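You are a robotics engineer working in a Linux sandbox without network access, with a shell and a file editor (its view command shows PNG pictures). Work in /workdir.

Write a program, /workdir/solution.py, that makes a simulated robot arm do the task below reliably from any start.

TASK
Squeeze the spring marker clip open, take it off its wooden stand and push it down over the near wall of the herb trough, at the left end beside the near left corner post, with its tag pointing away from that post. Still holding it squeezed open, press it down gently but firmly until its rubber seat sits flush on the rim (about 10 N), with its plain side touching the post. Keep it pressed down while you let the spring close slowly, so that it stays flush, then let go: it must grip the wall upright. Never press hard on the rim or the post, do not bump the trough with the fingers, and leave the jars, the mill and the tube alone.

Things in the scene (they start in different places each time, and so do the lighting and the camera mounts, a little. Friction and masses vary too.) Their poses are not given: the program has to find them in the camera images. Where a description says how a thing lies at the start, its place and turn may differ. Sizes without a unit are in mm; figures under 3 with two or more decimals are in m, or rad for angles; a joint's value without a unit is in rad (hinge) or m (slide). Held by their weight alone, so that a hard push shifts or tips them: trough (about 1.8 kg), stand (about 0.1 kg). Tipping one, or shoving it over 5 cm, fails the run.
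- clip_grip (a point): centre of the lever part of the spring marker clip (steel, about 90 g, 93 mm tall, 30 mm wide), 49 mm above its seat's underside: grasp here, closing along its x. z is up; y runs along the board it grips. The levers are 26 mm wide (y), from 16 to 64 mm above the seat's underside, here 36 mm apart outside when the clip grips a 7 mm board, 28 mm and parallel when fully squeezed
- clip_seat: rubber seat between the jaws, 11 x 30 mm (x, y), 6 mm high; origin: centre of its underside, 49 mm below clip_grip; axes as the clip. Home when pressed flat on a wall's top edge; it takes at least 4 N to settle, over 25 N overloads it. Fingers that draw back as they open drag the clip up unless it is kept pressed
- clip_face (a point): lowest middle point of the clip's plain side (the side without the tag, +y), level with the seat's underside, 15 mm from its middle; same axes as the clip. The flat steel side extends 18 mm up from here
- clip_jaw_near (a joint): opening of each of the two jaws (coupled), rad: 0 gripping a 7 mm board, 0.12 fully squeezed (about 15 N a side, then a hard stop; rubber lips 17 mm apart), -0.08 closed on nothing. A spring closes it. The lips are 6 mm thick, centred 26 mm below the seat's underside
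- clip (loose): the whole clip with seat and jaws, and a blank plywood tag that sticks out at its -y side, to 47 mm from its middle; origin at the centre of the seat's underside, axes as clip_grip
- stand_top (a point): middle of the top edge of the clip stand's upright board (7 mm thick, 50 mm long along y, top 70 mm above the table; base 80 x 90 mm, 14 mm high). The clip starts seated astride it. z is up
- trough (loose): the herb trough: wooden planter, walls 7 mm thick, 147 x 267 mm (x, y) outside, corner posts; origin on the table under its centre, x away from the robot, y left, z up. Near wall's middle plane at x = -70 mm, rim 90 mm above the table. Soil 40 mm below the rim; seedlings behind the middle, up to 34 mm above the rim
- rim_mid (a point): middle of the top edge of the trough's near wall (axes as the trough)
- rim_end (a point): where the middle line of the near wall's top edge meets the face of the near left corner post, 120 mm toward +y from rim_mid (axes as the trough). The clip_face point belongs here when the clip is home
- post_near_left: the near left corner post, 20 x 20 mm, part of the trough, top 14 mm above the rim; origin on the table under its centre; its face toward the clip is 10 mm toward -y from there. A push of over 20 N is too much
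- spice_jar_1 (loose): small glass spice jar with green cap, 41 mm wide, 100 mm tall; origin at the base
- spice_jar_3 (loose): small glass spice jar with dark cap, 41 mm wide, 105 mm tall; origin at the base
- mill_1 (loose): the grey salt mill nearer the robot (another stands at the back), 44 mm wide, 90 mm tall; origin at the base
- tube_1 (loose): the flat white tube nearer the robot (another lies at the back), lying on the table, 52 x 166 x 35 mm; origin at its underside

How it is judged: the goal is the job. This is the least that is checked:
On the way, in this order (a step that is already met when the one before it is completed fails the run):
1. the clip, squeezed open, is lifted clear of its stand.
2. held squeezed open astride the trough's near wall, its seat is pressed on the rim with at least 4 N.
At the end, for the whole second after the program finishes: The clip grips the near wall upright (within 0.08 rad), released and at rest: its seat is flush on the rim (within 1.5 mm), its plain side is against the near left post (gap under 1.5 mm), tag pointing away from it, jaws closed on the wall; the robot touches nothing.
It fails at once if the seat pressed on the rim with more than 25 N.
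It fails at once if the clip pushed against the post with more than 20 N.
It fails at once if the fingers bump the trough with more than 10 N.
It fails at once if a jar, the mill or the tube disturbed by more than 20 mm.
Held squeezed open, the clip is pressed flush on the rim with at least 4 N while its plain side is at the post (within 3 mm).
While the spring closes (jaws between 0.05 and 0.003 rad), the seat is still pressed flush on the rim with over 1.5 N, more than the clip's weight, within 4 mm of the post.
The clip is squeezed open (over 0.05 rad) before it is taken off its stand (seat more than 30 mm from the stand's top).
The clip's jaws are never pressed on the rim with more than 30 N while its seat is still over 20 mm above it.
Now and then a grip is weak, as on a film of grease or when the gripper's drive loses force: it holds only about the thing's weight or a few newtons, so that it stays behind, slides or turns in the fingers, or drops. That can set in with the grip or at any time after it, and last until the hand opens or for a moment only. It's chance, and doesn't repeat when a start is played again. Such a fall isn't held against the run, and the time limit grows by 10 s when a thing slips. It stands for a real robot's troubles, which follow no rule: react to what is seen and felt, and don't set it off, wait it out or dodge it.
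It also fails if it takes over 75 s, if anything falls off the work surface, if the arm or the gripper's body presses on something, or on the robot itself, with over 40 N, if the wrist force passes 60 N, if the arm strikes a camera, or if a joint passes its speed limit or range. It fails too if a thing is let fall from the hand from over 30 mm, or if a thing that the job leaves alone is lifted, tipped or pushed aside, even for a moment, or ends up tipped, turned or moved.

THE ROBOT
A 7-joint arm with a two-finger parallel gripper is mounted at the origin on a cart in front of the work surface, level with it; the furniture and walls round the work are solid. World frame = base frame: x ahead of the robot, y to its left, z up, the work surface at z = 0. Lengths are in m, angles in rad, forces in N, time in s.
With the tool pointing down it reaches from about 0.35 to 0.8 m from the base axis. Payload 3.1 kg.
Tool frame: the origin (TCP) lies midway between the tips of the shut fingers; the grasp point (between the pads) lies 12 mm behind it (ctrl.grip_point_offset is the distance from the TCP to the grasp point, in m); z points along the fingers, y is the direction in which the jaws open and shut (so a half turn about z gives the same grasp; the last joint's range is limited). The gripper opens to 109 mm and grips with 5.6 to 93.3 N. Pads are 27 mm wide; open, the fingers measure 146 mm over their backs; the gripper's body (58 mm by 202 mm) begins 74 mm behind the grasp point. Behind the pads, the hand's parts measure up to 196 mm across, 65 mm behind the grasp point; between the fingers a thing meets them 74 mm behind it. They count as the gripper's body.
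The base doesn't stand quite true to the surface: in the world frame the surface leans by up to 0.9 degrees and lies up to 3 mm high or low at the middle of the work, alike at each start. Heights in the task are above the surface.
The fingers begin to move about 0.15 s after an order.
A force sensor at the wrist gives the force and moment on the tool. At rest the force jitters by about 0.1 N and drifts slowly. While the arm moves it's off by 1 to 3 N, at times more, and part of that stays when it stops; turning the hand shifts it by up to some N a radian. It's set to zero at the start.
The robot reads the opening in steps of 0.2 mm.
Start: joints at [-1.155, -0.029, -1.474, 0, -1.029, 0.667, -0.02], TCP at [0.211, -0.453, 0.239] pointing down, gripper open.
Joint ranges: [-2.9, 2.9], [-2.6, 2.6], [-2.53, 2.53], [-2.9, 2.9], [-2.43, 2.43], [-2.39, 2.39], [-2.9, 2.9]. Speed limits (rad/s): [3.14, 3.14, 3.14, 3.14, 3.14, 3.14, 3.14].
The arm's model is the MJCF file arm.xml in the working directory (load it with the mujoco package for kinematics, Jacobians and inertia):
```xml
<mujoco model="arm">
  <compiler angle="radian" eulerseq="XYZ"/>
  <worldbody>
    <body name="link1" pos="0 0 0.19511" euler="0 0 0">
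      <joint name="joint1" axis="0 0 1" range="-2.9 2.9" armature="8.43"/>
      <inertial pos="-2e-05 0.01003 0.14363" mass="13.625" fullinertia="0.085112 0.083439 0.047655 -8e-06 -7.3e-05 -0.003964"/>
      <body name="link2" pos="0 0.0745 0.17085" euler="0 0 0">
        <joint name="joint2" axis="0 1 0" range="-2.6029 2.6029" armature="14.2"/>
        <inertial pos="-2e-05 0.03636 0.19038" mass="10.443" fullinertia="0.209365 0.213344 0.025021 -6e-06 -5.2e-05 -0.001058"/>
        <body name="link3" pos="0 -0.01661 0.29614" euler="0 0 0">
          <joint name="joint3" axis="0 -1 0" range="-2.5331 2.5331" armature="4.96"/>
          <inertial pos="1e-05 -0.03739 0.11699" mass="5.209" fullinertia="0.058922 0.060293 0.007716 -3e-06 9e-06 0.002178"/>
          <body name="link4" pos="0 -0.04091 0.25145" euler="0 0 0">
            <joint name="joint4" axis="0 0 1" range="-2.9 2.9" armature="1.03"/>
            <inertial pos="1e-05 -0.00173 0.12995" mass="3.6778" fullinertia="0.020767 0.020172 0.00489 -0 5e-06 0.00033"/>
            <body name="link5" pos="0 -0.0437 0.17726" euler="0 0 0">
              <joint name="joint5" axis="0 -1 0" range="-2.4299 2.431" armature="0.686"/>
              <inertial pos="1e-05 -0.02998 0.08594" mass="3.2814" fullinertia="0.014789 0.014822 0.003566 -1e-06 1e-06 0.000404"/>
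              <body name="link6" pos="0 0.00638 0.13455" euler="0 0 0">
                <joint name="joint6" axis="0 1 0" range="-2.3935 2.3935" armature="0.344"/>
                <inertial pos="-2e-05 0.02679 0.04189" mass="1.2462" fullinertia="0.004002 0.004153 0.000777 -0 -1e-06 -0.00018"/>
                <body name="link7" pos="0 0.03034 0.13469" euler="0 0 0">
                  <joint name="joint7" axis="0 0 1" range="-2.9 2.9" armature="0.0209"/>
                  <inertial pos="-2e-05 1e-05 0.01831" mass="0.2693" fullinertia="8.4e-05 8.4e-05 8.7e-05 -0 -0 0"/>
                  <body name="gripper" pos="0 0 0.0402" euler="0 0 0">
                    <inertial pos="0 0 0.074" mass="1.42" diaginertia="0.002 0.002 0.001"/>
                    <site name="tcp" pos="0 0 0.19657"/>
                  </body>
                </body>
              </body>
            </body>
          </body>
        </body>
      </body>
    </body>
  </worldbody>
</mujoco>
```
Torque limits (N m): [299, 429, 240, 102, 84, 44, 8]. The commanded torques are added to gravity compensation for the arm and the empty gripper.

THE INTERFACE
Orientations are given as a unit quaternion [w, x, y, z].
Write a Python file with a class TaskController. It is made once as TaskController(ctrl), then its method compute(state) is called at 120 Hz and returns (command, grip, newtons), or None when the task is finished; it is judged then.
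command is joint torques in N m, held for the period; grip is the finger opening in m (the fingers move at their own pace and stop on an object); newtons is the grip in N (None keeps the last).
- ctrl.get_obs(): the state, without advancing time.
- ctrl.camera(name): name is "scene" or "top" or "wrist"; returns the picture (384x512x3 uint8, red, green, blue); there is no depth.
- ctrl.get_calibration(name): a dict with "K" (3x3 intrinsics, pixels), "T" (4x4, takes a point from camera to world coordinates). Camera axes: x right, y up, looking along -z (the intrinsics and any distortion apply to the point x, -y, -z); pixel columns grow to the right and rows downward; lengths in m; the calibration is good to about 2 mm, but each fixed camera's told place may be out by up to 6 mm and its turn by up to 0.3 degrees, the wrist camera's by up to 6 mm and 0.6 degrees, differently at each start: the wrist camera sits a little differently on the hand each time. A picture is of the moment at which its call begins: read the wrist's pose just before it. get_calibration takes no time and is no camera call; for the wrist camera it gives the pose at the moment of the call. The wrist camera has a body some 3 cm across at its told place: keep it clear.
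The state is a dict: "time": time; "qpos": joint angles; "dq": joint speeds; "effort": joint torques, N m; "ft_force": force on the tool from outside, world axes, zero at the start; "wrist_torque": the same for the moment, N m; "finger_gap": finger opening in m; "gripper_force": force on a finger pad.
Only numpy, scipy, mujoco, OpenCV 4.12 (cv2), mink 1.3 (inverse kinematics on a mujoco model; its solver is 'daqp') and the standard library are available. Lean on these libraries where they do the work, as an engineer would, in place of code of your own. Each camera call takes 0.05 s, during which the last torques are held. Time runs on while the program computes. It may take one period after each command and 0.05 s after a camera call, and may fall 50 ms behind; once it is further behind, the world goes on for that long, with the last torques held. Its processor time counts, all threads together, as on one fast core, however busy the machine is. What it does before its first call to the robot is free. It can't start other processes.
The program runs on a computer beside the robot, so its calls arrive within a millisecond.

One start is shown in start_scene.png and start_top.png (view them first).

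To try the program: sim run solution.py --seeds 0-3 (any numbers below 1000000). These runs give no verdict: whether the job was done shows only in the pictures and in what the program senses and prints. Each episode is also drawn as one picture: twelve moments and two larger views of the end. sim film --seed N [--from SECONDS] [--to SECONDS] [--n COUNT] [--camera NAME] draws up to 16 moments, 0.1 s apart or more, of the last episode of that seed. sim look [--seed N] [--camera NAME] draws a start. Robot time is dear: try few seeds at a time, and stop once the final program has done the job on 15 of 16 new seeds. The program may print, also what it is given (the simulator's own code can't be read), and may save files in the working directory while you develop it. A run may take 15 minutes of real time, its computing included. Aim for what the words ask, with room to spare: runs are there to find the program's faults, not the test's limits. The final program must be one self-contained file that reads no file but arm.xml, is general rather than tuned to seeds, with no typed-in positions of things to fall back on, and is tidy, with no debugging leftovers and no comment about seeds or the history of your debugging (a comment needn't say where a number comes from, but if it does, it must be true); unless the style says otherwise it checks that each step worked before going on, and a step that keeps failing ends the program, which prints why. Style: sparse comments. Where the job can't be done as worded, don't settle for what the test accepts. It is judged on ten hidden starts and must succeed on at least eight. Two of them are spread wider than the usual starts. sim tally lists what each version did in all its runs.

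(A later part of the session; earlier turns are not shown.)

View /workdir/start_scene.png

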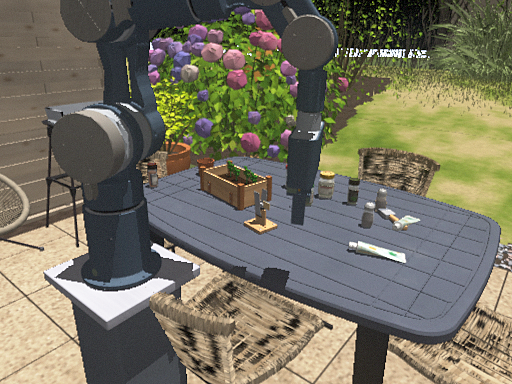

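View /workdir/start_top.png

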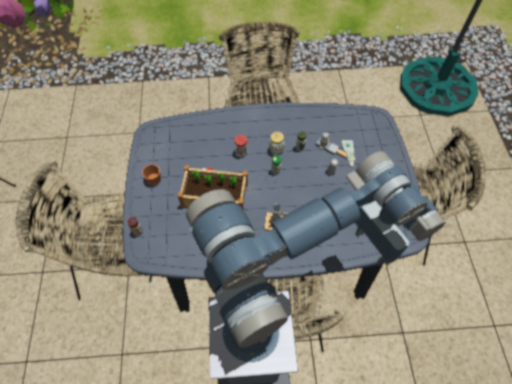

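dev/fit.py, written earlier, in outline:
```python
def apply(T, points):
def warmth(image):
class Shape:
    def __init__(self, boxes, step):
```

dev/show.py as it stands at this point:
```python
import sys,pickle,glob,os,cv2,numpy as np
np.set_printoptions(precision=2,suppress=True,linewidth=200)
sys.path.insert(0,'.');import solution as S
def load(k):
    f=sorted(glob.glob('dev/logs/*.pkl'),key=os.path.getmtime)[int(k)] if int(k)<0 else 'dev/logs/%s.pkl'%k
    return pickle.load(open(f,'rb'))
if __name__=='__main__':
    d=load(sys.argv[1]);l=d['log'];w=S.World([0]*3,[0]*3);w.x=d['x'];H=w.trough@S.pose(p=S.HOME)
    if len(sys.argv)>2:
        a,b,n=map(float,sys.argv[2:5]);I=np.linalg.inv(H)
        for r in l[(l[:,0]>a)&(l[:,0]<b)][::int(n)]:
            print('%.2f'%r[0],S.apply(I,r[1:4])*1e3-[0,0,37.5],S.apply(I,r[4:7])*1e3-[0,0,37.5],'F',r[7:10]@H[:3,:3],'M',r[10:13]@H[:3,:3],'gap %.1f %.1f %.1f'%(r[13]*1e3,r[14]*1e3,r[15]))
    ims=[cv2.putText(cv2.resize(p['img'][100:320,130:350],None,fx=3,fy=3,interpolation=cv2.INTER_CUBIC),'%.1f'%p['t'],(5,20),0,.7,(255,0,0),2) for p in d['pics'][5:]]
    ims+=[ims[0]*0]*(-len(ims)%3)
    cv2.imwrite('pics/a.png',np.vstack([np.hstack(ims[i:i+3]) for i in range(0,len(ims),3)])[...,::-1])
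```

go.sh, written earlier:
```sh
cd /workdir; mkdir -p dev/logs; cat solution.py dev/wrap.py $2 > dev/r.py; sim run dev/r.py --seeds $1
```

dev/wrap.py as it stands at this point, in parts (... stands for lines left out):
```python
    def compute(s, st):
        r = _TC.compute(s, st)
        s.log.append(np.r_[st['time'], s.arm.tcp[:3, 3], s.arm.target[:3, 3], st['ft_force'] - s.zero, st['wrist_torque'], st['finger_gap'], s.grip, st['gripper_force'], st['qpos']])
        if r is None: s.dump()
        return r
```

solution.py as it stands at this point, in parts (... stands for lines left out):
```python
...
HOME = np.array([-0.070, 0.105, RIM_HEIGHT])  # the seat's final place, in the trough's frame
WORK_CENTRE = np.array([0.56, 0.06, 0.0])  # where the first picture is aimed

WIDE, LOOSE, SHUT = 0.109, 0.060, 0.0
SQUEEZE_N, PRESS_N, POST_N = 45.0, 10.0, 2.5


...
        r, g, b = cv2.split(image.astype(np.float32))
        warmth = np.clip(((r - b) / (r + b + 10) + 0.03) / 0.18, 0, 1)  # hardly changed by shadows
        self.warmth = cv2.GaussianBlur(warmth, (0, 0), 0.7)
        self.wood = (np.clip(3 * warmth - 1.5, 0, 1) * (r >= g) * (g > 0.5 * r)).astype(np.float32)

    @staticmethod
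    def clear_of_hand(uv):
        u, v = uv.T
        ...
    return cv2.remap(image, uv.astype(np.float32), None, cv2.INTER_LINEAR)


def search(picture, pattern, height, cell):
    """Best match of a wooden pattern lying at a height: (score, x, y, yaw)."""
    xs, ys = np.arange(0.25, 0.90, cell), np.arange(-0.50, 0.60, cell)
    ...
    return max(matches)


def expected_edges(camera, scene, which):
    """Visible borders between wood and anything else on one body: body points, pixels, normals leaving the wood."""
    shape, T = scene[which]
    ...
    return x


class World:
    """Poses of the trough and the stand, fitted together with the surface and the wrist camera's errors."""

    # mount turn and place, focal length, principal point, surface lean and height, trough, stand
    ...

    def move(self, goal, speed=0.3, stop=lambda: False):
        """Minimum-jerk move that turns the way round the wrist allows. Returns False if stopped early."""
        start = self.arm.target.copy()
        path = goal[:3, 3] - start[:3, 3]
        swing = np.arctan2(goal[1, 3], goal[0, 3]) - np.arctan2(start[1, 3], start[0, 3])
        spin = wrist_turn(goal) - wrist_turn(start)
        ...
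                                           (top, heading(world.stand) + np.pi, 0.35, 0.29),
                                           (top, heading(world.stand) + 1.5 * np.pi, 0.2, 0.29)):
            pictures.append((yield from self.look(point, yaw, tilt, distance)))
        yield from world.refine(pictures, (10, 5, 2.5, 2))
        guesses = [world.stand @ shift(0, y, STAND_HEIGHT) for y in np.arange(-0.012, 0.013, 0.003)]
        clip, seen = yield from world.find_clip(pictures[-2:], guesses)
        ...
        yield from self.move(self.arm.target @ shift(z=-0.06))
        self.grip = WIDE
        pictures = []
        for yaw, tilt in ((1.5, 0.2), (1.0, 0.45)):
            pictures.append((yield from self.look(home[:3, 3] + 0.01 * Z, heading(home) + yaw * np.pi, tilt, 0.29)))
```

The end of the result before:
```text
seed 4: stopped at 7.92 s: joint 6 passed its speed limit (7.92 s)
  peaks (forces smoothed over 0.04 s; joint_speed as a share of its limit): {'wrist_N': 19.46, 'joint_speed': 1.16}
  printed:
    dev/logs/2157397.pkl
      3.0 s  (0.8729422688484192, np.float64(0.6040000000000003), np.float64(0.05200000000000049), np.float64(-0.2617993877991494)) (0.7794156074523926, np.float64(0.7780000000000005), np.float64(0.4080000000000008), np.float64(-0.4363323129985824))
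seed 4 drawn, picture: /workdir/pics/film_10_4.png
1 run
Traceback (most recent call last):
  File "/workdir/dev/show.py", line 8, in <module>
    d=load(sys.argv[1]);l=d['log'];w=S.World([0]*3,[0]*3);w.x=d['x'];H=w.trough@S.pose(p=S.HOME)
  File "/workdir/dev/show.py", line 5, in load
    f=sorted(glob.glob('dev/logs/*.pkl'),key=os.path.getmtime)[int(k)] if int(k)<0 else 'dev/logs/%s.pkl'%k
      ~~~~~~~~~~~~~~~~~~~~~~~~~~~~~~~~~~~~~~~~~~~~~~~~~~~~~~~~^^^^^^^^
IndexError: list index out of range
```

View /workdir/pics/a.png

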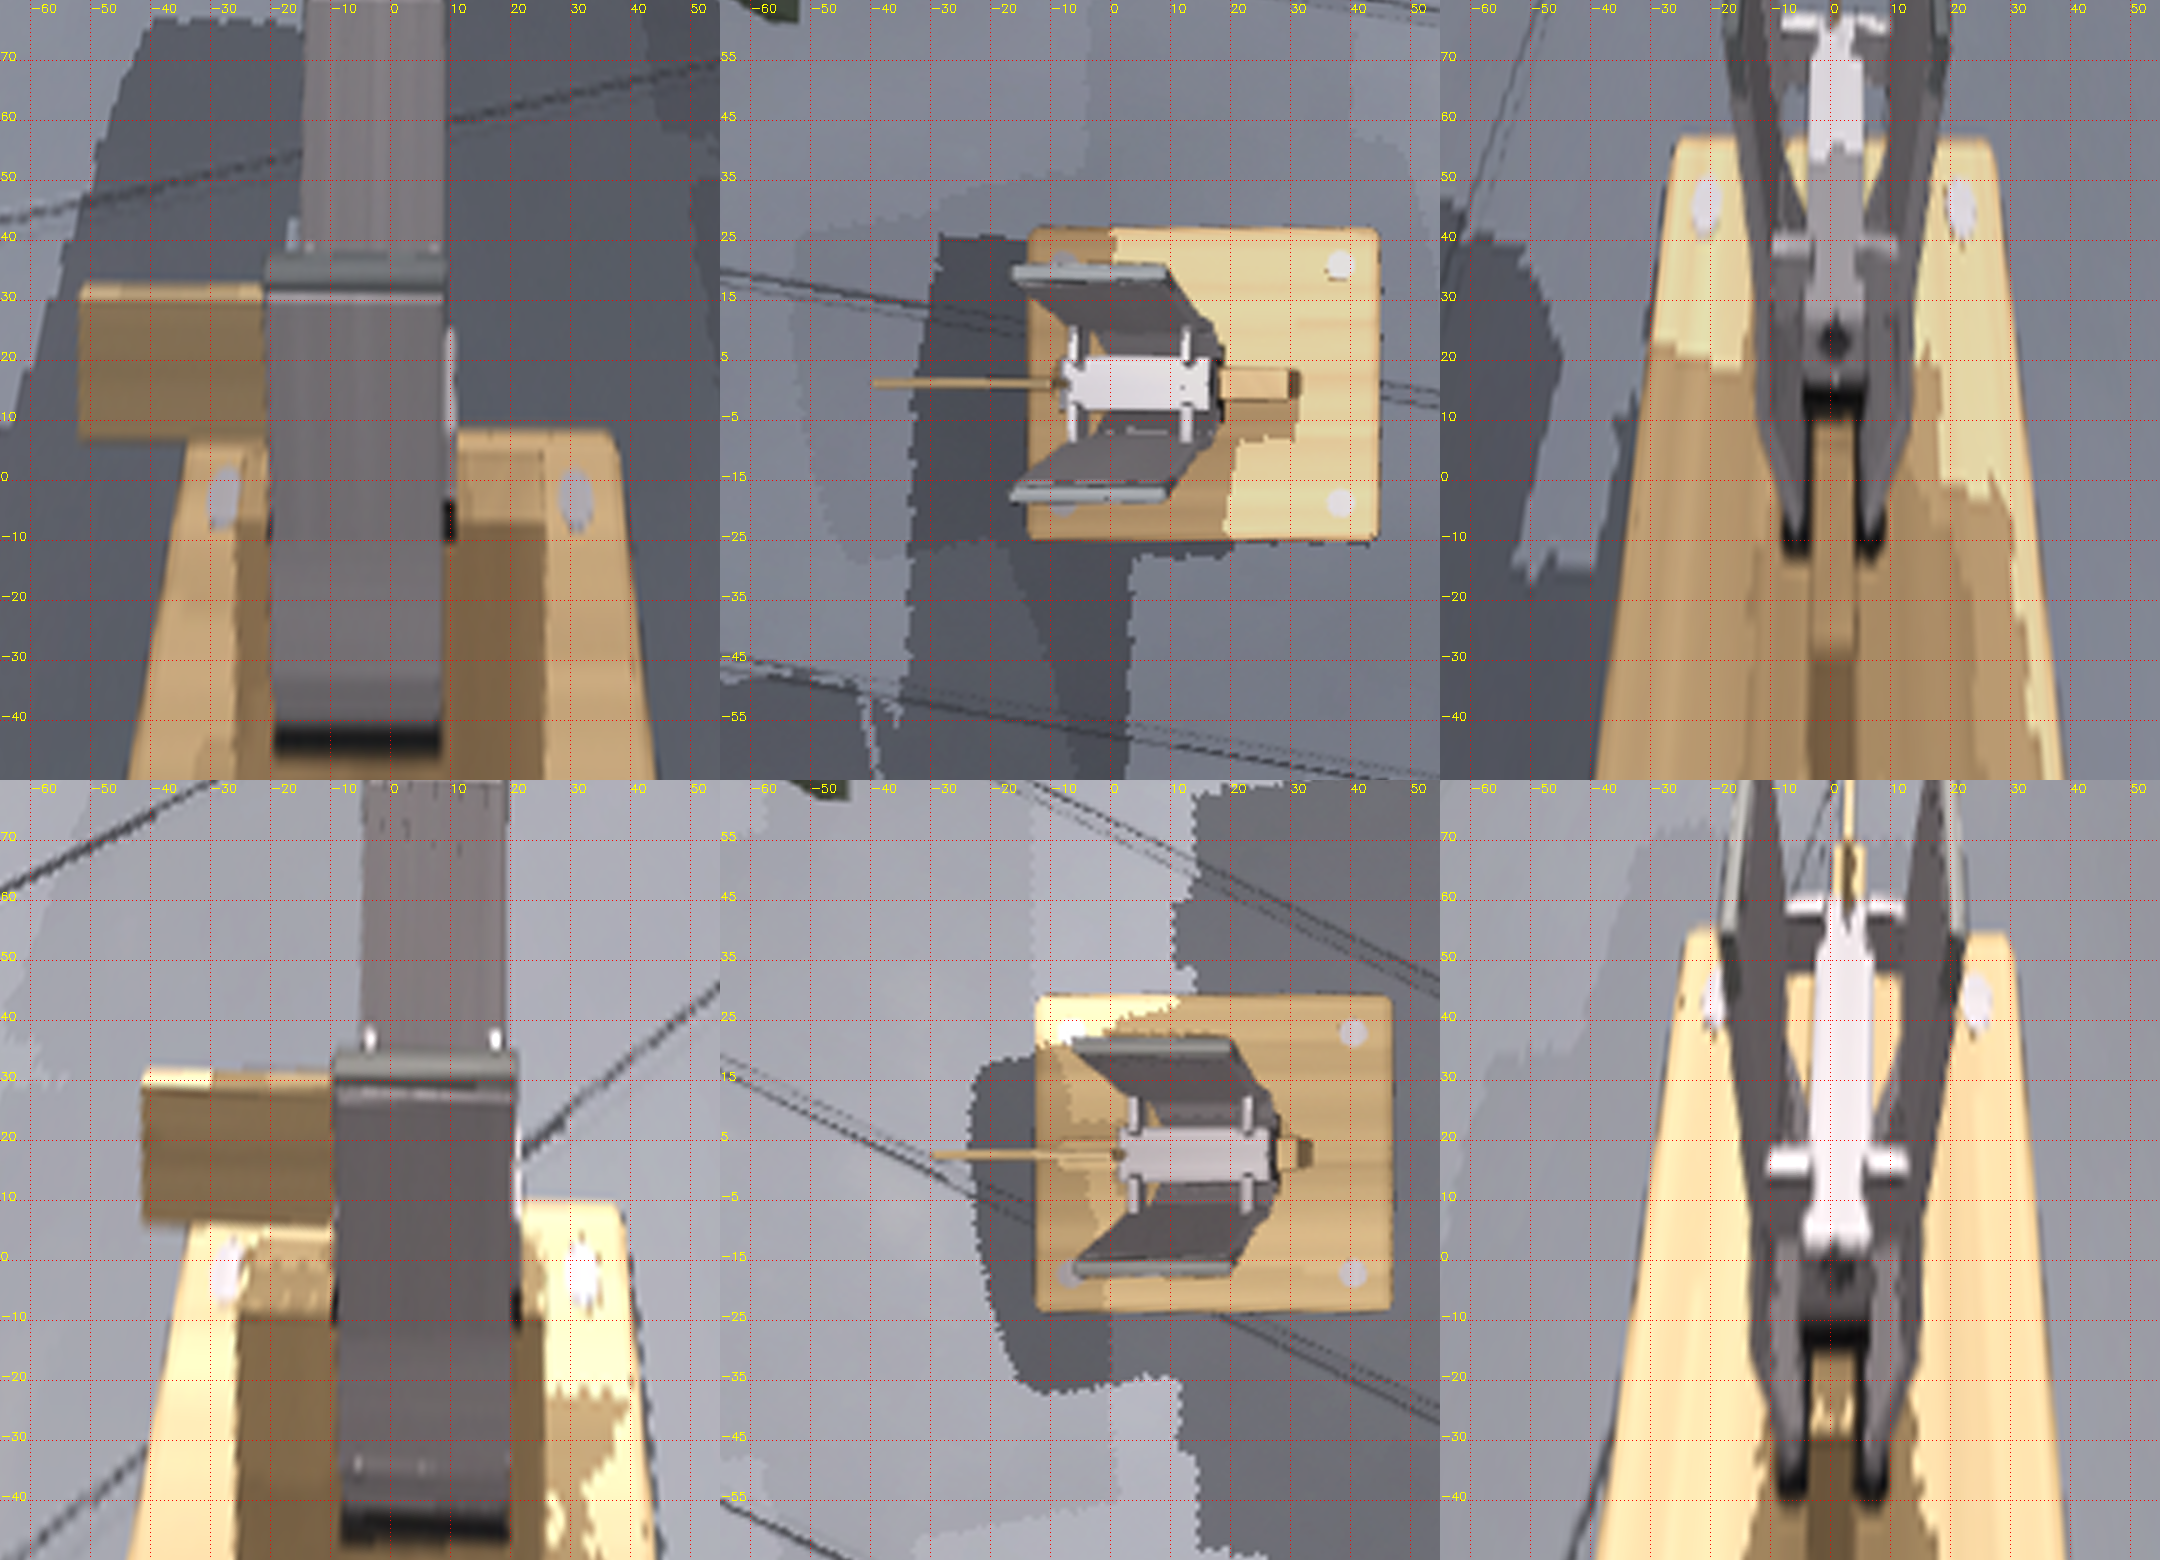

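```bash
cd /workdir; python - <<'E'
s=open('solution.py').read()
a=s.index("def search(");b=s.index("def expected_edges")
s=s[:a]+'''def search(picture, mask, pattern, height, cell):
    """The three best places (x, y, yaw) for a pattern lying at a height in a colour mask."""
    xs, ys = np.arange(0.25, 0.90, cell), np.arange(-0.50, 0.60, cell)
    grid = np.stack(np.broadcast_arrays(xs[:, None], ys, height), -1)
    flat = sample(mask, picture.told.project(grid))
    n = int(np.hypot(*pattern[0][:2]) / cell) + 1
    gx, gy = np.mgrid[-n:n + 1, -n:n + 1] * cell
    yaws, scores = np.radians(np.arange(-90, 90, 5)), []
    for yaw in yaws:
        u, v = gx * np.cos(yaw) + gy * np.sin(yaw), gy * np.cos(yaw) - gx * np.sin(yaw)
        kernel = np.zeros(gx.shape, np.float32)
        for a, b, weight in pattern:
            kernel[(abs(u) <= a) & (abs(v) <= b)] = weight
        kernel /= np.where(kernel > 0, (kernel > 0).sum(), (kernel < 0).sum())
        scores.append(cv2.filter2D(flat, -1, kernel, borderType=cv2.BORDER_CONSTANT))
        yield
    best, places = np.max(scores, 0), []
    for _ in range(3):
        _, score, _, (j, i) = cv2.minMaxLoc(best)
        if score > 0.4:
            places.append(np.array([xs[i], ys[j], yaws[np.argmax([s[i, j] for s in scores])]]))
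        cv2.circle(best, (j, i), n, -1, -1)
    return places


'''+s[b:]
s=s.replace("""(g > 0.5 * r)).astype(np.float32)
""","""(g > 0.5 * r)).astype(np.float32)
        self.pale_wood = self.wood * (g > 0.67 * r)
""")
s=s.replace('''class World:
''','''def identify(picture, shape, places):
    """The place at which a body's outline fits the picture best, or None."""
    def model(x):
        return [(picture, picture.told)], [(shape, pose(rot(x[2] * Z), (x[0], x[1], 0)))]

    best, place = 0.5, None
    for x in places:
        x = yield from fit(model, x, np.array([0.02, 0.02, 0.2]), (0,), (6, 3))
        score = agreement(*model(x), 0)
        print('cand', x, score)
        if score > best:
            best, place = score, x
    return place


class World:
''')
a=s.index("    def look(");b=s.index("        yield from world.refine(pictures")
s=s[:a]+'''    def look(self, point, R, distance):
        ray = self.mount[:3, :3] @ unit(np.array([0, 0.15, -1]))
        yield from self.move(pose(R, point - R @ (self.mount[:3, 3] + distance * ray)))
        return (yield from self.snap())

    def look_at_clip(self, seat, from_side):
        """A picture from above the plain side, or slanting from whichever lever side is easier to reach."""
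        R = seat[:3, :3] @ down(1.5 * np.pi)
        if from_side:
            R = rot(seat[:3, 1] * (-0.45 if np.hypot(*seat[:2, 3]) > 0.5 else 0.45)) @ R
        return (yield from self.look(seat[:3, 3] + 0.01 * Z, R, 0.32 if from_side else 0.29))

    # ---- steps

    def survey(self):
        overview = yield from self.look(WORK_CENTRE, down(np.pi) @ rot(-0.2 * Y), 0.7)
        places = yield from search(overview, overview.wood, TROUGH_PATTERN, RIM_HEIGHT, 0.006)
        trough = yield from identify(overview, TROUGH, places)
        places = yield from search(overview, overview.pale_wood, STAND_PATTERN, 0.014, 0.004)
        stand = yield from identify(overview, STAND, places)
        self.say(f"{trough} {stand}")
        self.world = world = World(trough, stand)
        corner = apply(world.trough, np.array([-0.03, 0.06, RIM_HEIGHT]))
        pictures = [overview]
        for turn in (np.pi, 1.5 * np.pi):
            pictures.append((yield from self.look(corner, down(heading(world.trough) + turn), 0.33)))
        for from_side in (True, False):
            pictures.append((yield from self.look_at_clip(world.stand @ shift(z=STAND_HEIGHT), from_side)))
'''+s[b:]
s=s.replace("""        for yaw, tilt in ((1.5, 0.2), (1.0, 0.45)):
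            pictures.append((yield from self.look(home[:3, 3] + 0.01 * Z, heading(home) + yaw * np.pi, tilt, 0.29)))
""","""        for from_side in (False, True):
            pictures.append((yield from self.look_at_clip(home, from_side)))
""")
s=s.replace("""        start = self.arm.target.copy()
""","""        if np.linalg.norm(apply(goal, WRIST) - SHOULDER) > REACH:
            raise Failure(f"{goal[:3, 3].round(2)} is out of reach")
        start = self.arm.target.copy()
""").replace("\nWIDE, LOOSE","SHOULDER, WRIST, REACH = 0.366 * Z, -0.371 * Z, 0.845  # joint 2 in the world, joint 6 in the tool frame\n\nWIDE, LOOSE")
open('solution.py','w').write(s)
s=open('dev/wrap.py').read()
s=s.replace("if r is None:","if r is None or len(s.log) % 240 == 0:")
open('dev/wrap.py','w').write(s)
E
sh dev/go.sh 4; python dev/show.py -1 12 40 15
```

```text
seed 4: ran (33.09 s, 0.1 s of it while the program computed)
  peaks (forces smoothed over 0.04 s; joint_speed as a share of its limit): {'wrist_N': 52.42, 'joint_speed': 0.69}
  printed:
    dev/logs/2158917.pkl
    cand [ 0.604  0.052 -0.262] 0.6865671641791045
    cand [ 0.637 -0.248 -0.314] 0.8
    cand [0.506 0.548 1.484] 0.0
    cand [0.59  0.544 1.484] 0.011627906976744186
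      3.7 s  [ 0.604  0.052 -0.262] [ 0.637 -0.248 -0.314]
     10.7 s  [   0.       0.       0.       0.       0.       0.       0.       0.       0.       0.       0.       0.     604.      52.    -261.799  636.971 -248.02  -314.308] 0.8195876288659794 [-0.    -4.685 65.067] [ 0.002 -0.    -0.   ] 0.5752808988764045 0.6862745098039216
     12.3 s  squeeze
     14.8 s  lift 0.027032 [-7.141  4.636 50.45 ]
     18.9 s  descend
     20.9 s  post [ 0.094 -5.899  5.659] [ 0.253 -2.604  3.993]
     23.9 s  pressed [ 0.081 -5.836  5.609] [ 0.191 -2.944  9.132]
     28.7 s  released [-0.351 -4.124  2.093] [ 0.013 -0.537  1.048]
seed 4 drawn, picture: /workdir/pics/film_11_4.png
1 run
12.01 [ 180.2  -390.92  -19.23] [ 179.25 -390.94  -20.  ] F [2.14 0.81 0.64] M [ 0.05 -0.05 -0.03] gap 60.0 60.0 0.0
12.13 [ 179.73 -390.85  -20.16] [ 179.25 -390.94  -20.  ] F [1.86 1.03 0.14] M [ 0.06 -0.03 -0.02] gap 60.0 60.0 0.0
12.26 [ 179.37 -390.81  -20.3 ] [ 179.25 -390.94  -20.  ] F [1.91 1.45 0.25] M [ 0.07 -0.03 -0.02] gap 60.0 60.0 0.0
12.38 [ 179.08 -390.77  -20.45] [ 179.25 -390.94  -20.  ] F [ 0.11 -0.06  0.41] M [ 0.05 -0.05 -0.02] gap 60.0 44.9 0.0
12.51 [ 178.95 -390.75  -20.46] [ 179.25 -390.94  -20.  ] F [0.19 0.01 0.26] M [ 0.06 -0.04 -0.02] gap 55.6 43.0 0.0
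12.63 [ 178.82 -390.74  -20.57] [ 179.25 -390.94  -20.  ] F [-0.04  0.07  0.16] M [ 0.06 -0.04 -0.02] gap 44.9 41.1 0.0
12.76 [ 178.9  -390.76  -20.44] [ 179.25 -390.94  -20.  ] F [-0.1   0.14  0.22] M [ 0.06 -0.04 -0.01] gap 42.3 39.2 0.0
12.88 [ 179.22 -390.78  -20.24] [ 179.25 -390.94  -20.  ] F [ 0.51  0.07 -0.63] M [ 0.07 -0.08 -0.02] gap 40.3 37.4 1.0
13.01 [ 179.15 -390.76  -19.98] [ 179.25 -390.94  -20.  ] F [-0.61 -0.03  1.97] M [ 0.09  0.13 -0.04] gap 38.6 35.5 8.2
13.13 [ 179.18 -390.79  -19.67] [ 179.25 -390.94  -20.  ] F [-1.32 -0.09  3.67] M [ 0.1   0.27 -0.03] gap 36.8 33.6 9.0
13.26 [ 179.21 -390.9   -19.37] [ 179.25 -390.94  -20.  ] F [-1.91  0.56  6.47] M [ 0.18  0.45 -0.03] gap 35.1 31.7 9.9
13.38 [ 179.3  -390.91  -19.05] [ 179.25 -390.94  -20.  ] F [-2.97  0.66  9.88] M [ 0.16  0.71 -0.05] gap 33.1 29.9 10.9
13.51 [ 179.39 -391.    -18.76] [ 179.25 -390.94  -20.  ] F [-3.7   0.78 13.66] M [ 0.26  0.98 -0.03] gap 31.4 28.0 11.9
13.63 [ 179.86 -391.05  -18.67] [ 179.25 -390.94  -20.  ] F [-3.59  1.14 15.6 ] M [ 0.31  0.91 -0.05] gap 29.4 26.1 12.7
13.76 [ 179.8  -390.99  -18.44] [ 179.25 -390.94  -20.  ] F [-4.52  1.66 19.39] M [ 0.53  1.23 -0.07] gap 27.7 24.2 21.0
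13.88 [ 179.82 -390.92  -18.45] [ 179.25 -390.94  -20.  ] F [-5.25  1.99 23.92] M [ 0.56  1.42 -0.08] gap 27.0 22.4 45.1
14.01 [ 179.83 -390.95  -18.47] [ 179.25 -390.94  -20.  ] F [-5.7   2.2  28.27] M [ 0.6   1.56 -0.09] gap 27.0 20.5 45.1
14.13 [ 179.84 -390.98  -18.53] [ 179.25 -390.94  -20.  ] F [-6.21  2.15 32.16] M [ 0.63  1.7  -0.07] gap 27.0 0.0 45.1
14.26 [ 179.85 -390.98  -18.6 ] [ 179.25 -390.94  -20.  ] F [-6.67  2.39 36.43] M [ 0.64  1.82 -0.08] gap 27.0 0.0 45.1
14.38 [ 179.86 -390.98  -18.66] [ 179.25 -390.94  -20.  ] F [-7.16  2.43 41.02] M [ 0.66  1.96 -0.08] gap 27.0 0.0 45.1
14.51 [ 179.87 -390.98  -18.71] [ 179.25 -390.94  -20.  ] F [-7.45  2.37 44.88] M [ 0.69  2.07 -0.08] gap 27.0 0.0 45.1
14.63 [ 179.88 -390.97  -18.78] [ 179.25 -390.94  -20.  ] F [-7.93  2.63 48.67] M [ 0.7   2.18 -0.05] gap 27.0 0.0 45.1
14.81 [ 179.9  -390.96  -18.78] [ 179.25 -390.94  -19.77] F [-8.25  2.57 52.05] M [ 0.71  2.24 -0.08] gap 27.0 0.0 45.2
14.93 [ 179.8  -390.95  -18.6 ] [ 179.25 -390.94  -15.82] F [-5.06  1.95 34.74] M [ 0.56  1.39 -0.08] gap 27.0 0.0 45.1
15.06 [ 175.04 -390.55  -16.85] [ 179.25 -390.94   -5.83] F [-1.98 -0.18 -4.42] M [ 0.07 -0.15 -0.05] gap 27.0 0.0 45.0
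15.18 [ 178.   -390.96    1.53] [ 179.25 -390.94    7.81] F [ 0.86 -0.63 -1.29] M [ 0.05 -0.18 -0.03] gap 27.0 0.0 45.0
15.31 [ 178.93 -391.13   17.72] [ 179.25 -390.94   20.47] F [ 0.31 -0.1  -0.49] M [ 0.07 -0.03 -0.03] gap 27.0 0.0 45.0
15.43 [ 178.69 -391.09   26.33] [ 179.25 -390.94   28.13] F [-0.12 -0.31 -0.26] M [ 0.06 -0.03 -0.03] gap 27.0 0.0 45.0
15.56 [ 179.06 -391.12   29.72] [ 179.25 -390.94   30.  ] F [ 0.13 -0.56 -0.62] M [ 0.06 -0.05 -0.02] gap 27.0 0.0 45.0
15.68 [ 177.64 -390.82   31.82] [ 179.25 -390.94   34.69] F [-0.93 -0.45 -4.55] M [ 0.08  0.05 -0.03] gap 27.0 0.0 45.0
15.81 [ 180.99 -391.37   58.39] [ 179.25 -390.94   58.06] F [-0.38 -0.46 -0.95] M [ 0.04 -0.08 -0.01] gap 27.0 0.0 45.0
15.93 [ 180.67 -391.42   84.6 ] [ 179.25 -390.94   83.23] F [0.08 0.06 1.8 ] M [ 0.06 -0.03 -0.03] gap 27.0 0.0 45.0
16.06 [ 177.6  -390.97   88.04] [ 179.25 -390.94   90.  ] F [-0.39 -0.73 -0.66] M [ 0.05 -0.05 -0.02] gap 27.0 0.0 45.0
16.18 [ 177.66 -390.93   88.22] [ 179.25 -390.94   90.  ] F [-0.89 -0.17 -1.6 ] M [ 0.06 -0.03 -0.03] gap 27.0 0.0 45.0
16.31 [ 179.56 -391.18   90.78] [ 179.25 -390.94   90.  ] F [ 0.02 -0.72 -0.66] M [ 0.05 -0.07 -0.02] gap 27.0 0.0 45.0
16.48 [ 178.62 -390.45   90.73] [ 178.36 -389.02   90.  ] F [ 0.37 -1.94 -0.39] M [-0.12 -0.14 -0.02] gap 27.0 0.0 45.0
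16.61 [ 173.65 -377.95   91.37] [ 172.37 -376.15   90.  ] F [ 2.23 -3.21 -0.96] M [-0.12 -0.14 -0.03] gap 27.0 0.0 45.0
16.73 [ 160.11 -349.18   90.97] [ 158.69 -346.78   90.  ] F [ 0.76 -2.16 -1.47] M [-0.16 -0.13 -0.01] gap 27.0 0.0 45.0
16.86 [ 139.38 -304.07   90.89] [ 137.34 -300.95   90.  ] F [ 0.88 -1.05 -0.7 ] M [-0.11 -0.13 -0.01] gap 27.0 0.0 45.0
16.98 [ 112.46 -246.62   90.44] [ 110.29 -242.86   90.  ] F [ 0.39 -1.4  -0.17] M [-0.01 -0.04 -0.01] gap 27.0 0.0 45.0
17.11 [  82.89 -183.29   90.02] [  80.69 -179.29   90.  ] F [-0.48 -0.32 -1.53] M [ 0.08 -0.01 -0.03] gap 27.0 0.0 45.0
17.23 [  54.04 -121.99   89.56] [  52.2 -118.1   90. ] F [-0.03  0.44 -0.5 ] M [ 0.17  0.02 -0.02] gap 27.0 0.0 45.0
17.36 [ 29.55 -69.83  89.47] [ 28.26 -66.68  90.  ] F [-0.8   1.6  -0.14] M [ 0.24  0.07 -0.02] gap 27.0 0.0 45.0
17.48 [ 11.56 -32.65  89.55] [ 11.39 -30.45  90.  ] F [-0.86  1.52 -1.41] M [ 0.25  0.12 -0.01] gap 27.0 0.0 45.0
17.61 [  2.4  -12.53  90.21] [  2.47 -11.3   90.  ] F [-0.62  1.33 -0.52] M [ 0.22  0.05 -0.04] gap 27.0 0.0 45.0
17.73 [-0.05 -6.45 90.38] [ 0.04 -6.1  90.  ] F [ 0.07  0.38 -0.85] M [ 0.13 -0.02 -0.03] gap 27.0 0.0 45.0
17.86 [-0.05 -5.89 89.62] [ 0.   -6.   87.52] F [-0.35 -0.54  1.82] M [ 0.03 -0.01 -0.02] gap 27.0 0.0 45.0
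17.98 [-0.39 -5.79 69.7 ] [ 0.   -6.   67.65] F [ 0.65  0.07 -0.16] M [ 0.09 -0.08 -0.02] gap 27.0 0.0 45.0
18.11 [-1.94 -6.49 44.02] [ 0.   -6.   44.93] F [ 0.32 -0.04 -3.93] M [ 0.05  0.   -0.02] gap 27.0 0.0 45.0
18.23 [ 1.34 -4.72 42.34] [ 0. -6. 40.] F [ 0.17 -0.26 -0.47] M [ 0.06 -0.02 -0.02] gap 27.0 0.0 45.0
18.36 [ 0.33 -5.29 40.67] [ 0. -6. 40.] F [-0.07 -0.84 -1.95] M [ 0.04 -0.   -0.03] gap 27.0 0.0 45.0
18.53 [ 0.48 -5.23 40.32] [ 0. -6. 40.] F [ 0.34 -0.26 -0.39] M [ 0.07 -0.06 -0.01] gap 27.0 0.0 45.0
18.66 [-0.17 -5.7  39.69] [ 0. -6. 40.] F [-0.48 -0.42 -1.19] M [ 0.05 -0.02 -0.01] gap 27.0 0.0 45.0
18.78 [-0.04 -5.78 39.79] [ 0. -6. 40.] F [-0.17 -0.27 -0.91] M [ 0.08 -0.04 -0.03] gap 27.0 0.0 45.0
18.91 [-0.25 -6.08 39.59] [ 0. -6. 40.] F [ 0.06 -0.13  0.13] M [ 0.06 -0.03 -0.03] gap 27.0 0.0 45.0
19.03 [-0.03 -6.04 39.55] [ 0.   -6.   39.55] F [ 0.06 -0.04  0.33] M [ 0.05 -0.02 -0.02] gap 27.0 0.0 45.0
19.16 [ 0.13 -6.06 38.35] [ 0.  -6.  37.8] F [0.48 0.34 0.42] M [ 0.07 -0.05 -0.03] gap 27.0 0.0 45.0
19.28 [-0.61 -6.48 34.7 ] [ 0.   -6.   34.43] F [-0.06 -0.15 -0.07] M [ 0.04 -0.02 -0.02] gap 27.0 0.0 45.0
19.41 [-0.09 -6.2  30.1 ] [ 0.   -6.   29.64] F [-0.01 -0.01  0.39] M [ 0.08 -0.04 -0.02] gap 27.0 0.0 45.0
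19.53 [-0.15 -6.23 24.33] [ 0.   -6.   23.98] F [-0.01  0.13  0.13] M [ 0.07 -0.03 -0.02] gap 27.0 0.0 45.0
19.66 [-0.03 -6.16 18.56] [ 0.   -6.   18.19] F [ 0.08 -0.01  0.07] M [ 0.05 -0.04 -0.01] gap 27.0 0.0 45.0
19.78 [-0.02 -6.17 13.29] [ 0.   -6.   13.03] F [-0.32  0.33 -0.18] M [ 0.07 -0.02 -0.03] gap 27.0 0.0 45.0
19.91 [ 0.01 -6.16  9.33] [ 0.   -6.    9.15] F [0.04 0.14 0.04] M [ 0.08 -0.04 -0.02] gap 27.0 0.0 45.0
20.03 [ 0.12 -6.07  7.11] [ 0.   -6.    6.86] F [ 0.42  0.11 -0.3 ] M [ 0.06 -0.04 -0.04] gap 27.0 0.0 45.0
20.16 [ 0.1  -6.1   6.16] [ 0.   -6.    6.05] F [0.15 0.14 0.06] M [ 0.06 -0.04 -0.03] gap 27.0 0.0 45.0
20.28 [ 0.1  -6.08  6.09] [ 0. -6.  6.] F [0.22 0.17 0.13] M [ 0.06 -0.05 -0.04] gap 27.0 0.0 45.0
20.41 [ 0.08 -6.1   5.86] [ 0. -6.  6.] F [ 0.28  0.37 -0.06] M [ 0.07 -0.05 -0.02] gap 27.0 0.0 45.0
20.53 [ 0.15 -6.06  5.95] [ 0. -6.  6.] F [0.3  0.19 0.06] M [ 0.07 -0.05 -0.01] gap 27.0 0.0 45.0
20.66 [ 0.12 -6.04  5.7 ] [-0.   -5.64  6.  ] F [0.08 0.18 1.13] M [ 0.08 -0.07 -0.02] gap 27.0 0.0 45.0
20.78 [ 0.11 -5.95  5.66] [-0.   -5.05  6.  ] F [-0.02 -1.06  3.22] M [-0.21 -0.08 -0.03] gap 27.0 0.0 45.0
20.91 [ 0.09 -5.83  5.65] [ 0.   -4.71  5.88] F [ 0.03 -2.86  4.72] M [-0.69 -0.09 -0.01] gap 27.0 0.0 45.0
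21.03 [ 0.11 -5.75  5.62] [-0.   -4.81  5.38] F [-0.52 -3.76  6.97] M [-0.96 -0.01 -0.02] gap 27.0 0.0 45.0
21.16 [ 0.1  -5.7   5.63] [-0.   -5.02  5.03] F [-0.4  -4.73  7.54] M [-1.2  -0.07 -0.03] gap 27.0 0.0 45.0
21.28 [ 0.11 -5.65  5.58] [-0.   -5.36  4.82] F [-0.9  -5.77  9.96] M [-1.53  0.07 -0.03] gap 27.0 0.0 45.0
21.41 [ 0.1  -5.61  5.54] [-0.   -5.83  5.04] F [-1.14 -6.52 13.46] M [-1.73  0.11 -0.04] gap 27.0 0.0 45.0
21.53 [ 0.07 -5.65  5.51] [ 0.   -6.34  5.62] F [-1.07 -6.39 15.01] M [-1.67  0.12 -0.06] gap 27.0 0.0 45.0
21.66 [ 0.07 -5.76  5.54] [ 0.   -6.73  6.1 ] F [-1.13 -4.57 12.54] M [-1.28  0.13 -0.01] gap 27.0 0.0 45.0
21.78 [ 0.09 -5.89  5.6 ] [ 0.   -6.89  6.23] F [-1.01 -2.7   9.56] M [-0.71  0.09 -0.03] gap 27.0 0.0 45.0
21.91 [ 0.07 -5.96  5.58] [ 0.   -6.85  6.1 ] F [-0.74 -1.91  8.46] M [-0.46  0.05 -0.01] gap 27.0 0.0 45.0
22.03 [ 0.1  -5.94  5.62] [ 0.   -6.75  5.9 ] F [-0.43 -1.42  8.12] M [-0.42  0.   -0.02] gap 27.0 0.0 45.0
22.16 [ 0.09 -5.95  5.61] [ 0.   -6.63  5.67] F [-0.47 -1.58  8.08] M [-0.39 -0.01 -0.01] gap 27.0 0.0 45.0
22.28 [ 0.08 -5.96  5.61] [-0.   -6.5   5.43] F [-0.52 -1.38  7.98] M [-0.39  0.01 -0.02] gap 27.0 0.0 45.0
22.41 [ 0.08 -5.97  5.59] [-0.   -6.37  5.19] F [-0.65 -1.23  8.05] M [-0.38  0.01 -0.02] gap 27.0 0.0 45.0
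22.53 [ 0.1  -6.01  5.61] [-0.   -6.18  4.95] F [-0.9  -0.54  7.97] M [-0.18  0.12 -0.02] gap 27.0 0.0 45.0
22.66 [ 0.11 -6.01  5.57] [-0.   -5.92  4.75] F [-1.5  -0.24  9.61] M [-0.05  0.28 -0.01] gap 27.0 0.0 45.0
22.78 [ 0.11 -5.99  5.54] [-0.   -5.65  4.89] F [-1.86 -0.63 13.14] M [-0.15  0.34 -0.02] gap 27.0 0.0 45.0
22.91 [ 0.11 -5.9   5.53] [-0.   -5.47  5.38] F [-1.5  -1.53 14.22] M [-0.39  0.32 -0.01] gap 27.0 0.0 45.0
23.03 [ 0.11 -5.88  5.55] [-0.   -5.39  5.82] F [-0.86 -2.13 12.84] M [-0.58  0.12 -0.03] gap 27.0 0.0 45.0
23.16 [ 0.1  -5.84  5.57] [-0.   -5.37  6.06] F [-0.42 -2.48 11.03] M [-0.62 -0.03 -0.02] gap 27.0 0.0 45.0
23.28 [ 0.07 -5.82  5.58] [-0.   -5.39  6.08] F [ 0.17 -2.81  9.72] M [-0.73 -0.15 -0.02] gap 27.0 0.0 45.0
23.41 [ 0.06 -5.8   5.58] [-0.   -5.44  6.  ] F [ 0.17 -2.97  9.28] M [-0.72 -0.18 -0.01] gap 27.0 0.0 45.0
23.53 [ 0.06 -5.82  5.57] [-0.   -5.49  5.9 ] F [ 0.01 -2.93  9.24] M [-0.72 -0.18 -0.02] gap 27.0 0.0 45.0
23.66 [ 0.07 -5.82  5.59] [-0.   -5.55  5.79] F [ 0.16 -2.95  9.06] M [-0.74 -0.17 -0.01] gap 27.0 0.0 45.0
23.78 [ 0.07 -5.79  5.61] [-0.   -5.6   5.67] F [ 0.13 -2.84  8.99] M [-0.73 -0.18 -0.03] gap 27.0 0.0 45.0
23.91 [ 0.07 -5.81  5.59] [-0.   -5.65  5.59] F [ 0.22 -2.92  9.17] M [-0.74 -0.17 -0.03] gap 27.0 0.0 45.0
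24.03 [ 0.06 -5.82  5.6 ] [-0.   -5.65  5.59] F [ 0.24 -3.18  9.1 ] M [-0.79 -0.21 -0.  ] gap 27.0 0.0 45.0
24.21 [ 0.04 -5.79  5.6 ] [-0.   -5.67  5.57] F [ 0.56 -3.78  9.15] M [-0.93 -0.29 -0.02] gap 27.0 25.1 45.0
24.33 [ 0.05 -5.76  5.59] [-0.   -5.84  5.5 ] F [ 0.56 -3.89 10.18] M [-1.03 -0.34 -0.  ] gap 27.0 25.6 45.0
24.46 [ 0.01 -5.79  5.55] [-0.   -6.04  5.58] F [ 0.96 -3.94 10.81] M [-1.03 -0.4  -0.  ] gap 27.0 26.1 45.0
24.58 [ 0.   -5.8   5.58] [-0.   -6.2   5.65] F [ 1.02 -3.48 10.11] M [-0.9  -0.46 -0.02] gap 27.0 26.6 45.0
24.71 [ 0.01 -5.85  5.56] [-0.   -6.28  5.66] F [ 1.09 -2.7   9.95] M [-0.71 -0.48 -0.02] gap 27.3 27.1 37.4
24.83 [ 0.01 -5.87  5.56] [-0.   -6.28  5.6 ] F [ 1.24 -2.26  9.05] M [-0.56 -0.46 -0.02] gap 27.5 27.6 27.1
24.96 [ 0.04 -5.85  5.55] [-0.   -6.23  5.48] F [ 1.16 -2.06  8.99] M [-0.47 -0.46 -0.  ] gap 27.7 28.1 16.9
25.08 [ 0.04 -5.81  5.5 ] [-0.   -6.15  5.34] F [ 1.05 -1.52  8.61] M [-0.36 -0.44 -0.01] gap 28.1 28.6 12.6
25.21 [ 0.01 -5.77  5.41] [-0.   -6.    5.13] F [ 1.15 -1.12  8.13] M [-0.27 -0.43 -0.01] gap 28.6 29.1 11.7
25.33 [ 0.02 -5.72  5.35] [-0.   -5.84  4.87] F [ 0.9  -1.22  7.65] M [-0.27 -0.36 -0.  ] gap 29.0 29.6 11.4
25.46 [ 0.01 -5.72  5.27] [-0.   -5.68  4.55] F [ 0.77 -1.19  7.34] M [-0.24 -0.32 -0.01] gap 29.4 30.1 11.1
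25.58 [ 0.03 -5.69  5.15] [-0.   -5.54  4.37] F [ 0.48 -1.2   9.82] M [-0.23 -0.25 -0.02] gap 30.1 30.6 11.4
25.71 [ 0.03 -5.59  5.04] [-0.   -5.4   4.48] F [ 0.61 -1.51 12.23] M [-0.36 -0.23 -0.01] gap 30.5 31.1 11.6
25.83 [-0.   -5.46  4.95] [-0.   -5.32  4.83] F [ 0.76 -2.11 13.25] M [-0.47 -0.31 -0.02] gap 31.0 31.6 11.6
25.96 [-0.05 -5.44  4.87] [-0.   -5.28  5.24] F [ 0.85 -2.22 12.63] M [-0.49 -0.33 -0.01] gap 31.6 32.1 10.8
26.08 [-0.23 -5.34  4.78] [-0.   -5.24  5.45] F [ 0.44 -2.13 10.56] M [-0.48 -0.27 -0.02] gap 32.0 32.6 9.8
26.21 [-0.35 -5.33  4.66] [-0.   -5.19  5.42] F [-0.1  -2.12  8.95] M [-0.41 -0.2  -0.03] gap 32.5 33.1 9.0
26.33 [-0.25 -5.16  4.64] [-0.   -5.12  5.19] F [ 0.35 -1.94  7.13] M [-0.39 -0.32 -0.02] gap 32.9 33.6 8.6
26.46 [-0.07 -5.06  4.55] [-0.   -5.03  4.81] F [ 0.34 -1.76  7.  ] M [-0.35 -0.33 -0.04] gap 33.4 34.1 8.6
26.58 [-0.01 -4.9   4.43] [-0.   -4.94  4.45] F [ 0.53 -1.72  7.13] M [-0.35 -0.32 -0.04] gap 34.0 34.6 8.5
26.71 [ 0.04 -4.78  4.32] [-0.   -4.84  4.12] F [ 0.53 -1.63  7.41] M [-0.34 -0.31 -0.05] gap 34.4 35.1 8.4
26.83 [ 0.07 -4.69  4.2 ] [-0.   -4.75  3.85] F [ 0.22 -1.71  7.96] M [-0.37 -0.31 -0.04] gap 34.9 35.6 8.4
26.96 [ 0.02 -4.58  4.05] [-0.   -4.64  3.67] F [ 0.12 -1.59  8.09] M [-0.35 -0.29 -0.03] gap 35.5 36.1 8.2
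27.08 [-0.04 -4.54  3.86] [-0.   -4.54  3.5 ] F [-0.05 -1.61  9.32] M [-0.34 -0.24 -0.02] gap 36.0 36.6 8.1
27.21 [-0.11 -4.47  3.7 ] [-0.   -4.41  3.38] F [ 0.06 -1.53  8.91] M [-0.34 -0.17 -0.02] gap 36.4 37.1 8.0
27.33 [-0.39 -4.49  3.42] [-0.   -4.29  3.28] F [-0.31 -1.46  8.91] M [-0.3  -0.1  -0.04] gap 36.8 37.6 7.8
27.46 [-0.22 -4.28  3.34] [-0.   -4.19  3.16] F [-0.61 -1.89  9.32] M [-0.41 -0.03 -0.03] gap 37.5 38.1 7.9
27.58 [-0.18 -4.16  3.2 ] [-0.   -4.12  3.06] F [-0.67 -1.86  8.83] M [-0.41 -0.01 -0.03] gap 37.9 38.6 7.8
27.71 [-0.08 -4.06  3.06] [-0.   -4.06  2.94] F [-0.48 -2.14  9.07] M [-0.42  0.01 -0.02] gap 38.4 39.1 7.7
27.83 [-0.05 -4.01  2.95] [-0.   -4.05  2.93] F [-0.49 -2.09  8.86] M [-0.38 -0.05 -0.02] gap 39.0 39.6 7.4
27.96 [-0.2  -4.03  2.81] [-0.   -4.05  2.93] F [-0.99 -1.57  7.88] M [-0.27  0.08 -0.05] gap 39.5 40.1 5.8
28.08 [-0.52 -4.05  2.58] [-0.   -4.05  2.93] F [-1.48 -1.27  6.26] M [-0.15  0.23 -0.07] gap 39.9 40.6 3.5
28.21 [-0.59 -4.04  2.29] [-0.   -4.05  2.93] F [-1.07 -0.73  2.75] M [-0.03  0.17 -0.04] gap 40.3 41.1 1.2
28.33 [-0.5  -4.1   2.06] [-0.   -4.05  2.93] F [-0.4  -0.59  1.11] M [ 0.05  0.05 -0.02] gap 40.8 41.6 0.2
28.46 [-0.35 -4.12  2.09] [-0.   -4.05  2.93] F [-0.   -0.55  1.01] M [ 0.04 -0.02 -0.02] gap 41.2 42.1 0.0
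28.58 [-0.33 -4.12  2.1 ] [-0.   -4.05  2.93] F [-0.04 -0.53  0.93] M [ 0.05 -0.04 -0.02] gap 41.9 42.6 0.0
28.71 [-0.33 -4.13  2.09] [-0.   -4.05  2.93] F [ 0.01 -0.45  0.98] M [ 0.04 -0.04 -0.01] gap 42.3 60.0 0.0
28.83 [-0.32 -4.11  2.1 ] [-0.   -4.05  2.93] F [ 0.04 -0.53  1.05] M [ 0.05 -0.04 -0.01] gap 42.7 60.0 0.0
28.96 [-0.16 -4.03  2.27] [-0.   -4.05  2.93] F [-0.18 -0.4   1.15] M [ 0.05 -0.04 -0.04] gap 55.6 60.0 0.0
29.08 [-0.12 -4.    2.32] [-0.   -4.05  2.93] F [-0.18 -0.16  0.99] M [ 0.04 -0.04 -0.02] gap 59.7 60.0 0.0
29.21 [ 0.02 -3.9   2.52] [-0.   -4.05  2.96] F [-0.17 -0.12  0.85] M [ 0.05 -0.01 -0.02] gap 60.0 60.0 0.0
29.33 [-0.05 -3.84  9.52] [-0.   -4.05 12.18] F [-0.73 -0.99 -2.52] M [ 0.03  0.01 -0.02] gap 60.0 60.0 0.0
29.46 [ 2.57 -2.53 39.38] [-0.   -4.05 38.71] F [ 0.84 -0.34  2.68] M [ 0.09 -0.1  -0.  ] gap 60.0 60.0 0.0
29.58 [ 0.7  -3.67 59.85] [-0.   -4.05 59.92] F [-0.64 -0.47  2.97] M [ 0.06 -0.01 -0.02] gap 60.0 60.0 0.0
29.71 [-1.43 -4.84 60.52] [-0.05 -4.23 63.02] F [ 0.26 -0.04 -0.03] M [ 0.06 -0.04 -0.02] gap 60.0 109.0 0.0
29.83 [ -3.67 -14.05  67.74] [ -3.03 -15.09  68.19] F [0.27 1.09 0.11] M [ 0.21 -0.01 -0.02] gap 60.0 109.0 0.0
29.96 [ -6.79 -34.91  80.93] [ -8.83 -36.2   78.25] F [ 0.47 -1.62  2.55] M [-0.08 -0.02 -0.03] gap 77.2 109.0 0.0
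30.08 [-10.77 -44.32  82.53] [-11.16 -44.72  82.31] F [-0.35 -1.19  1.58] M [-0.06 -0.02 -0.04] gap 101.6 109.0 0.0
30.21 [-12.15 -45.03  81.08] [-11.17 -44.74  82.32] F [-0.56 -0.65  0.13] M [-0.02  0.05 -0.04] gap 108.6 109.0 0.0
30.33 [-11.23 -44.93  82.48] [-11.17 -44.74  82.32] F [-0.1   0.36  0.65] M [ 0.07 -0.04 -0.03] gap 109.0 109.0 0.0
30.51 [-11.57 -45.38  81.99] [-11.6  -44.71  82.4 ] F [0.67 0.11 0.7 ] M [ 0.05 -0.09 -0.03] gap 109.0 109.0 0.0
30.63 [-14.71 -44.76  83.29] [-15.14 -44.47  83.05] F [0.98 0.05 0.76] M [ 0.05 -0.07 -0.02] gap 109.0 109.0 0.0
30.76 [-22.45 -43.92  85.37] [-23.22 -43.92  84.54] F [ 0.89 -0.68  1.43] M [ 0.05  0.03 -0.02] gap 109.0 109.0 0.0
30.88 [-33.98 -42.9   87.46] [-34.89 -43.12  86.69] F [ 0.34 -0.46  1.77] M [ 0.05  0.22 -0.01] gap 109.0 109.0 0.0
31.01 [-46.94 -41.94  89.34] [-47.86 -42.23  89.09] F [-0.46 -0.13  0.44] M [ 0.05  0.42 -0.01] gap 109.0 109.0 0.0
31.13 [-58.56 -41.34  90.95] [-59.36 -41.45  91.21] F [-0.42  0.43  1.4 ] M [ 0.06  0.62 -0.  ] gap 109.0 109.0 0.0
31.26 [-66.54 -41.22  92.05] [-67.14 -40.91  92.64] F [-1.17 -0.39  1.32] M [0.05 0.72 0.  ] gap 109.0 109.0 0.0
31.38 [-70.07 -41.31  92.65] [-70.4  -40.69  93.24] F [-1.17 -0.19  1.17] M [0.09 0.72 0.01] gap 109.0 109.0 0.0
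31.51 [-70.46 -41.14  92.7 ] [-70.74 -40.67  93.3 ] F [-0.2  -0.37  1.33] M [0.05 0.64 0.01] gap 109.0 109.0 0.0
31.63 [-70.75 -40.55  93.29] [-70.74 -40.67  93.3 ] F [-0.33 -0.4   1.35] M [0.06 0.69 0.01] gap 109.0 109.0 0.0
```

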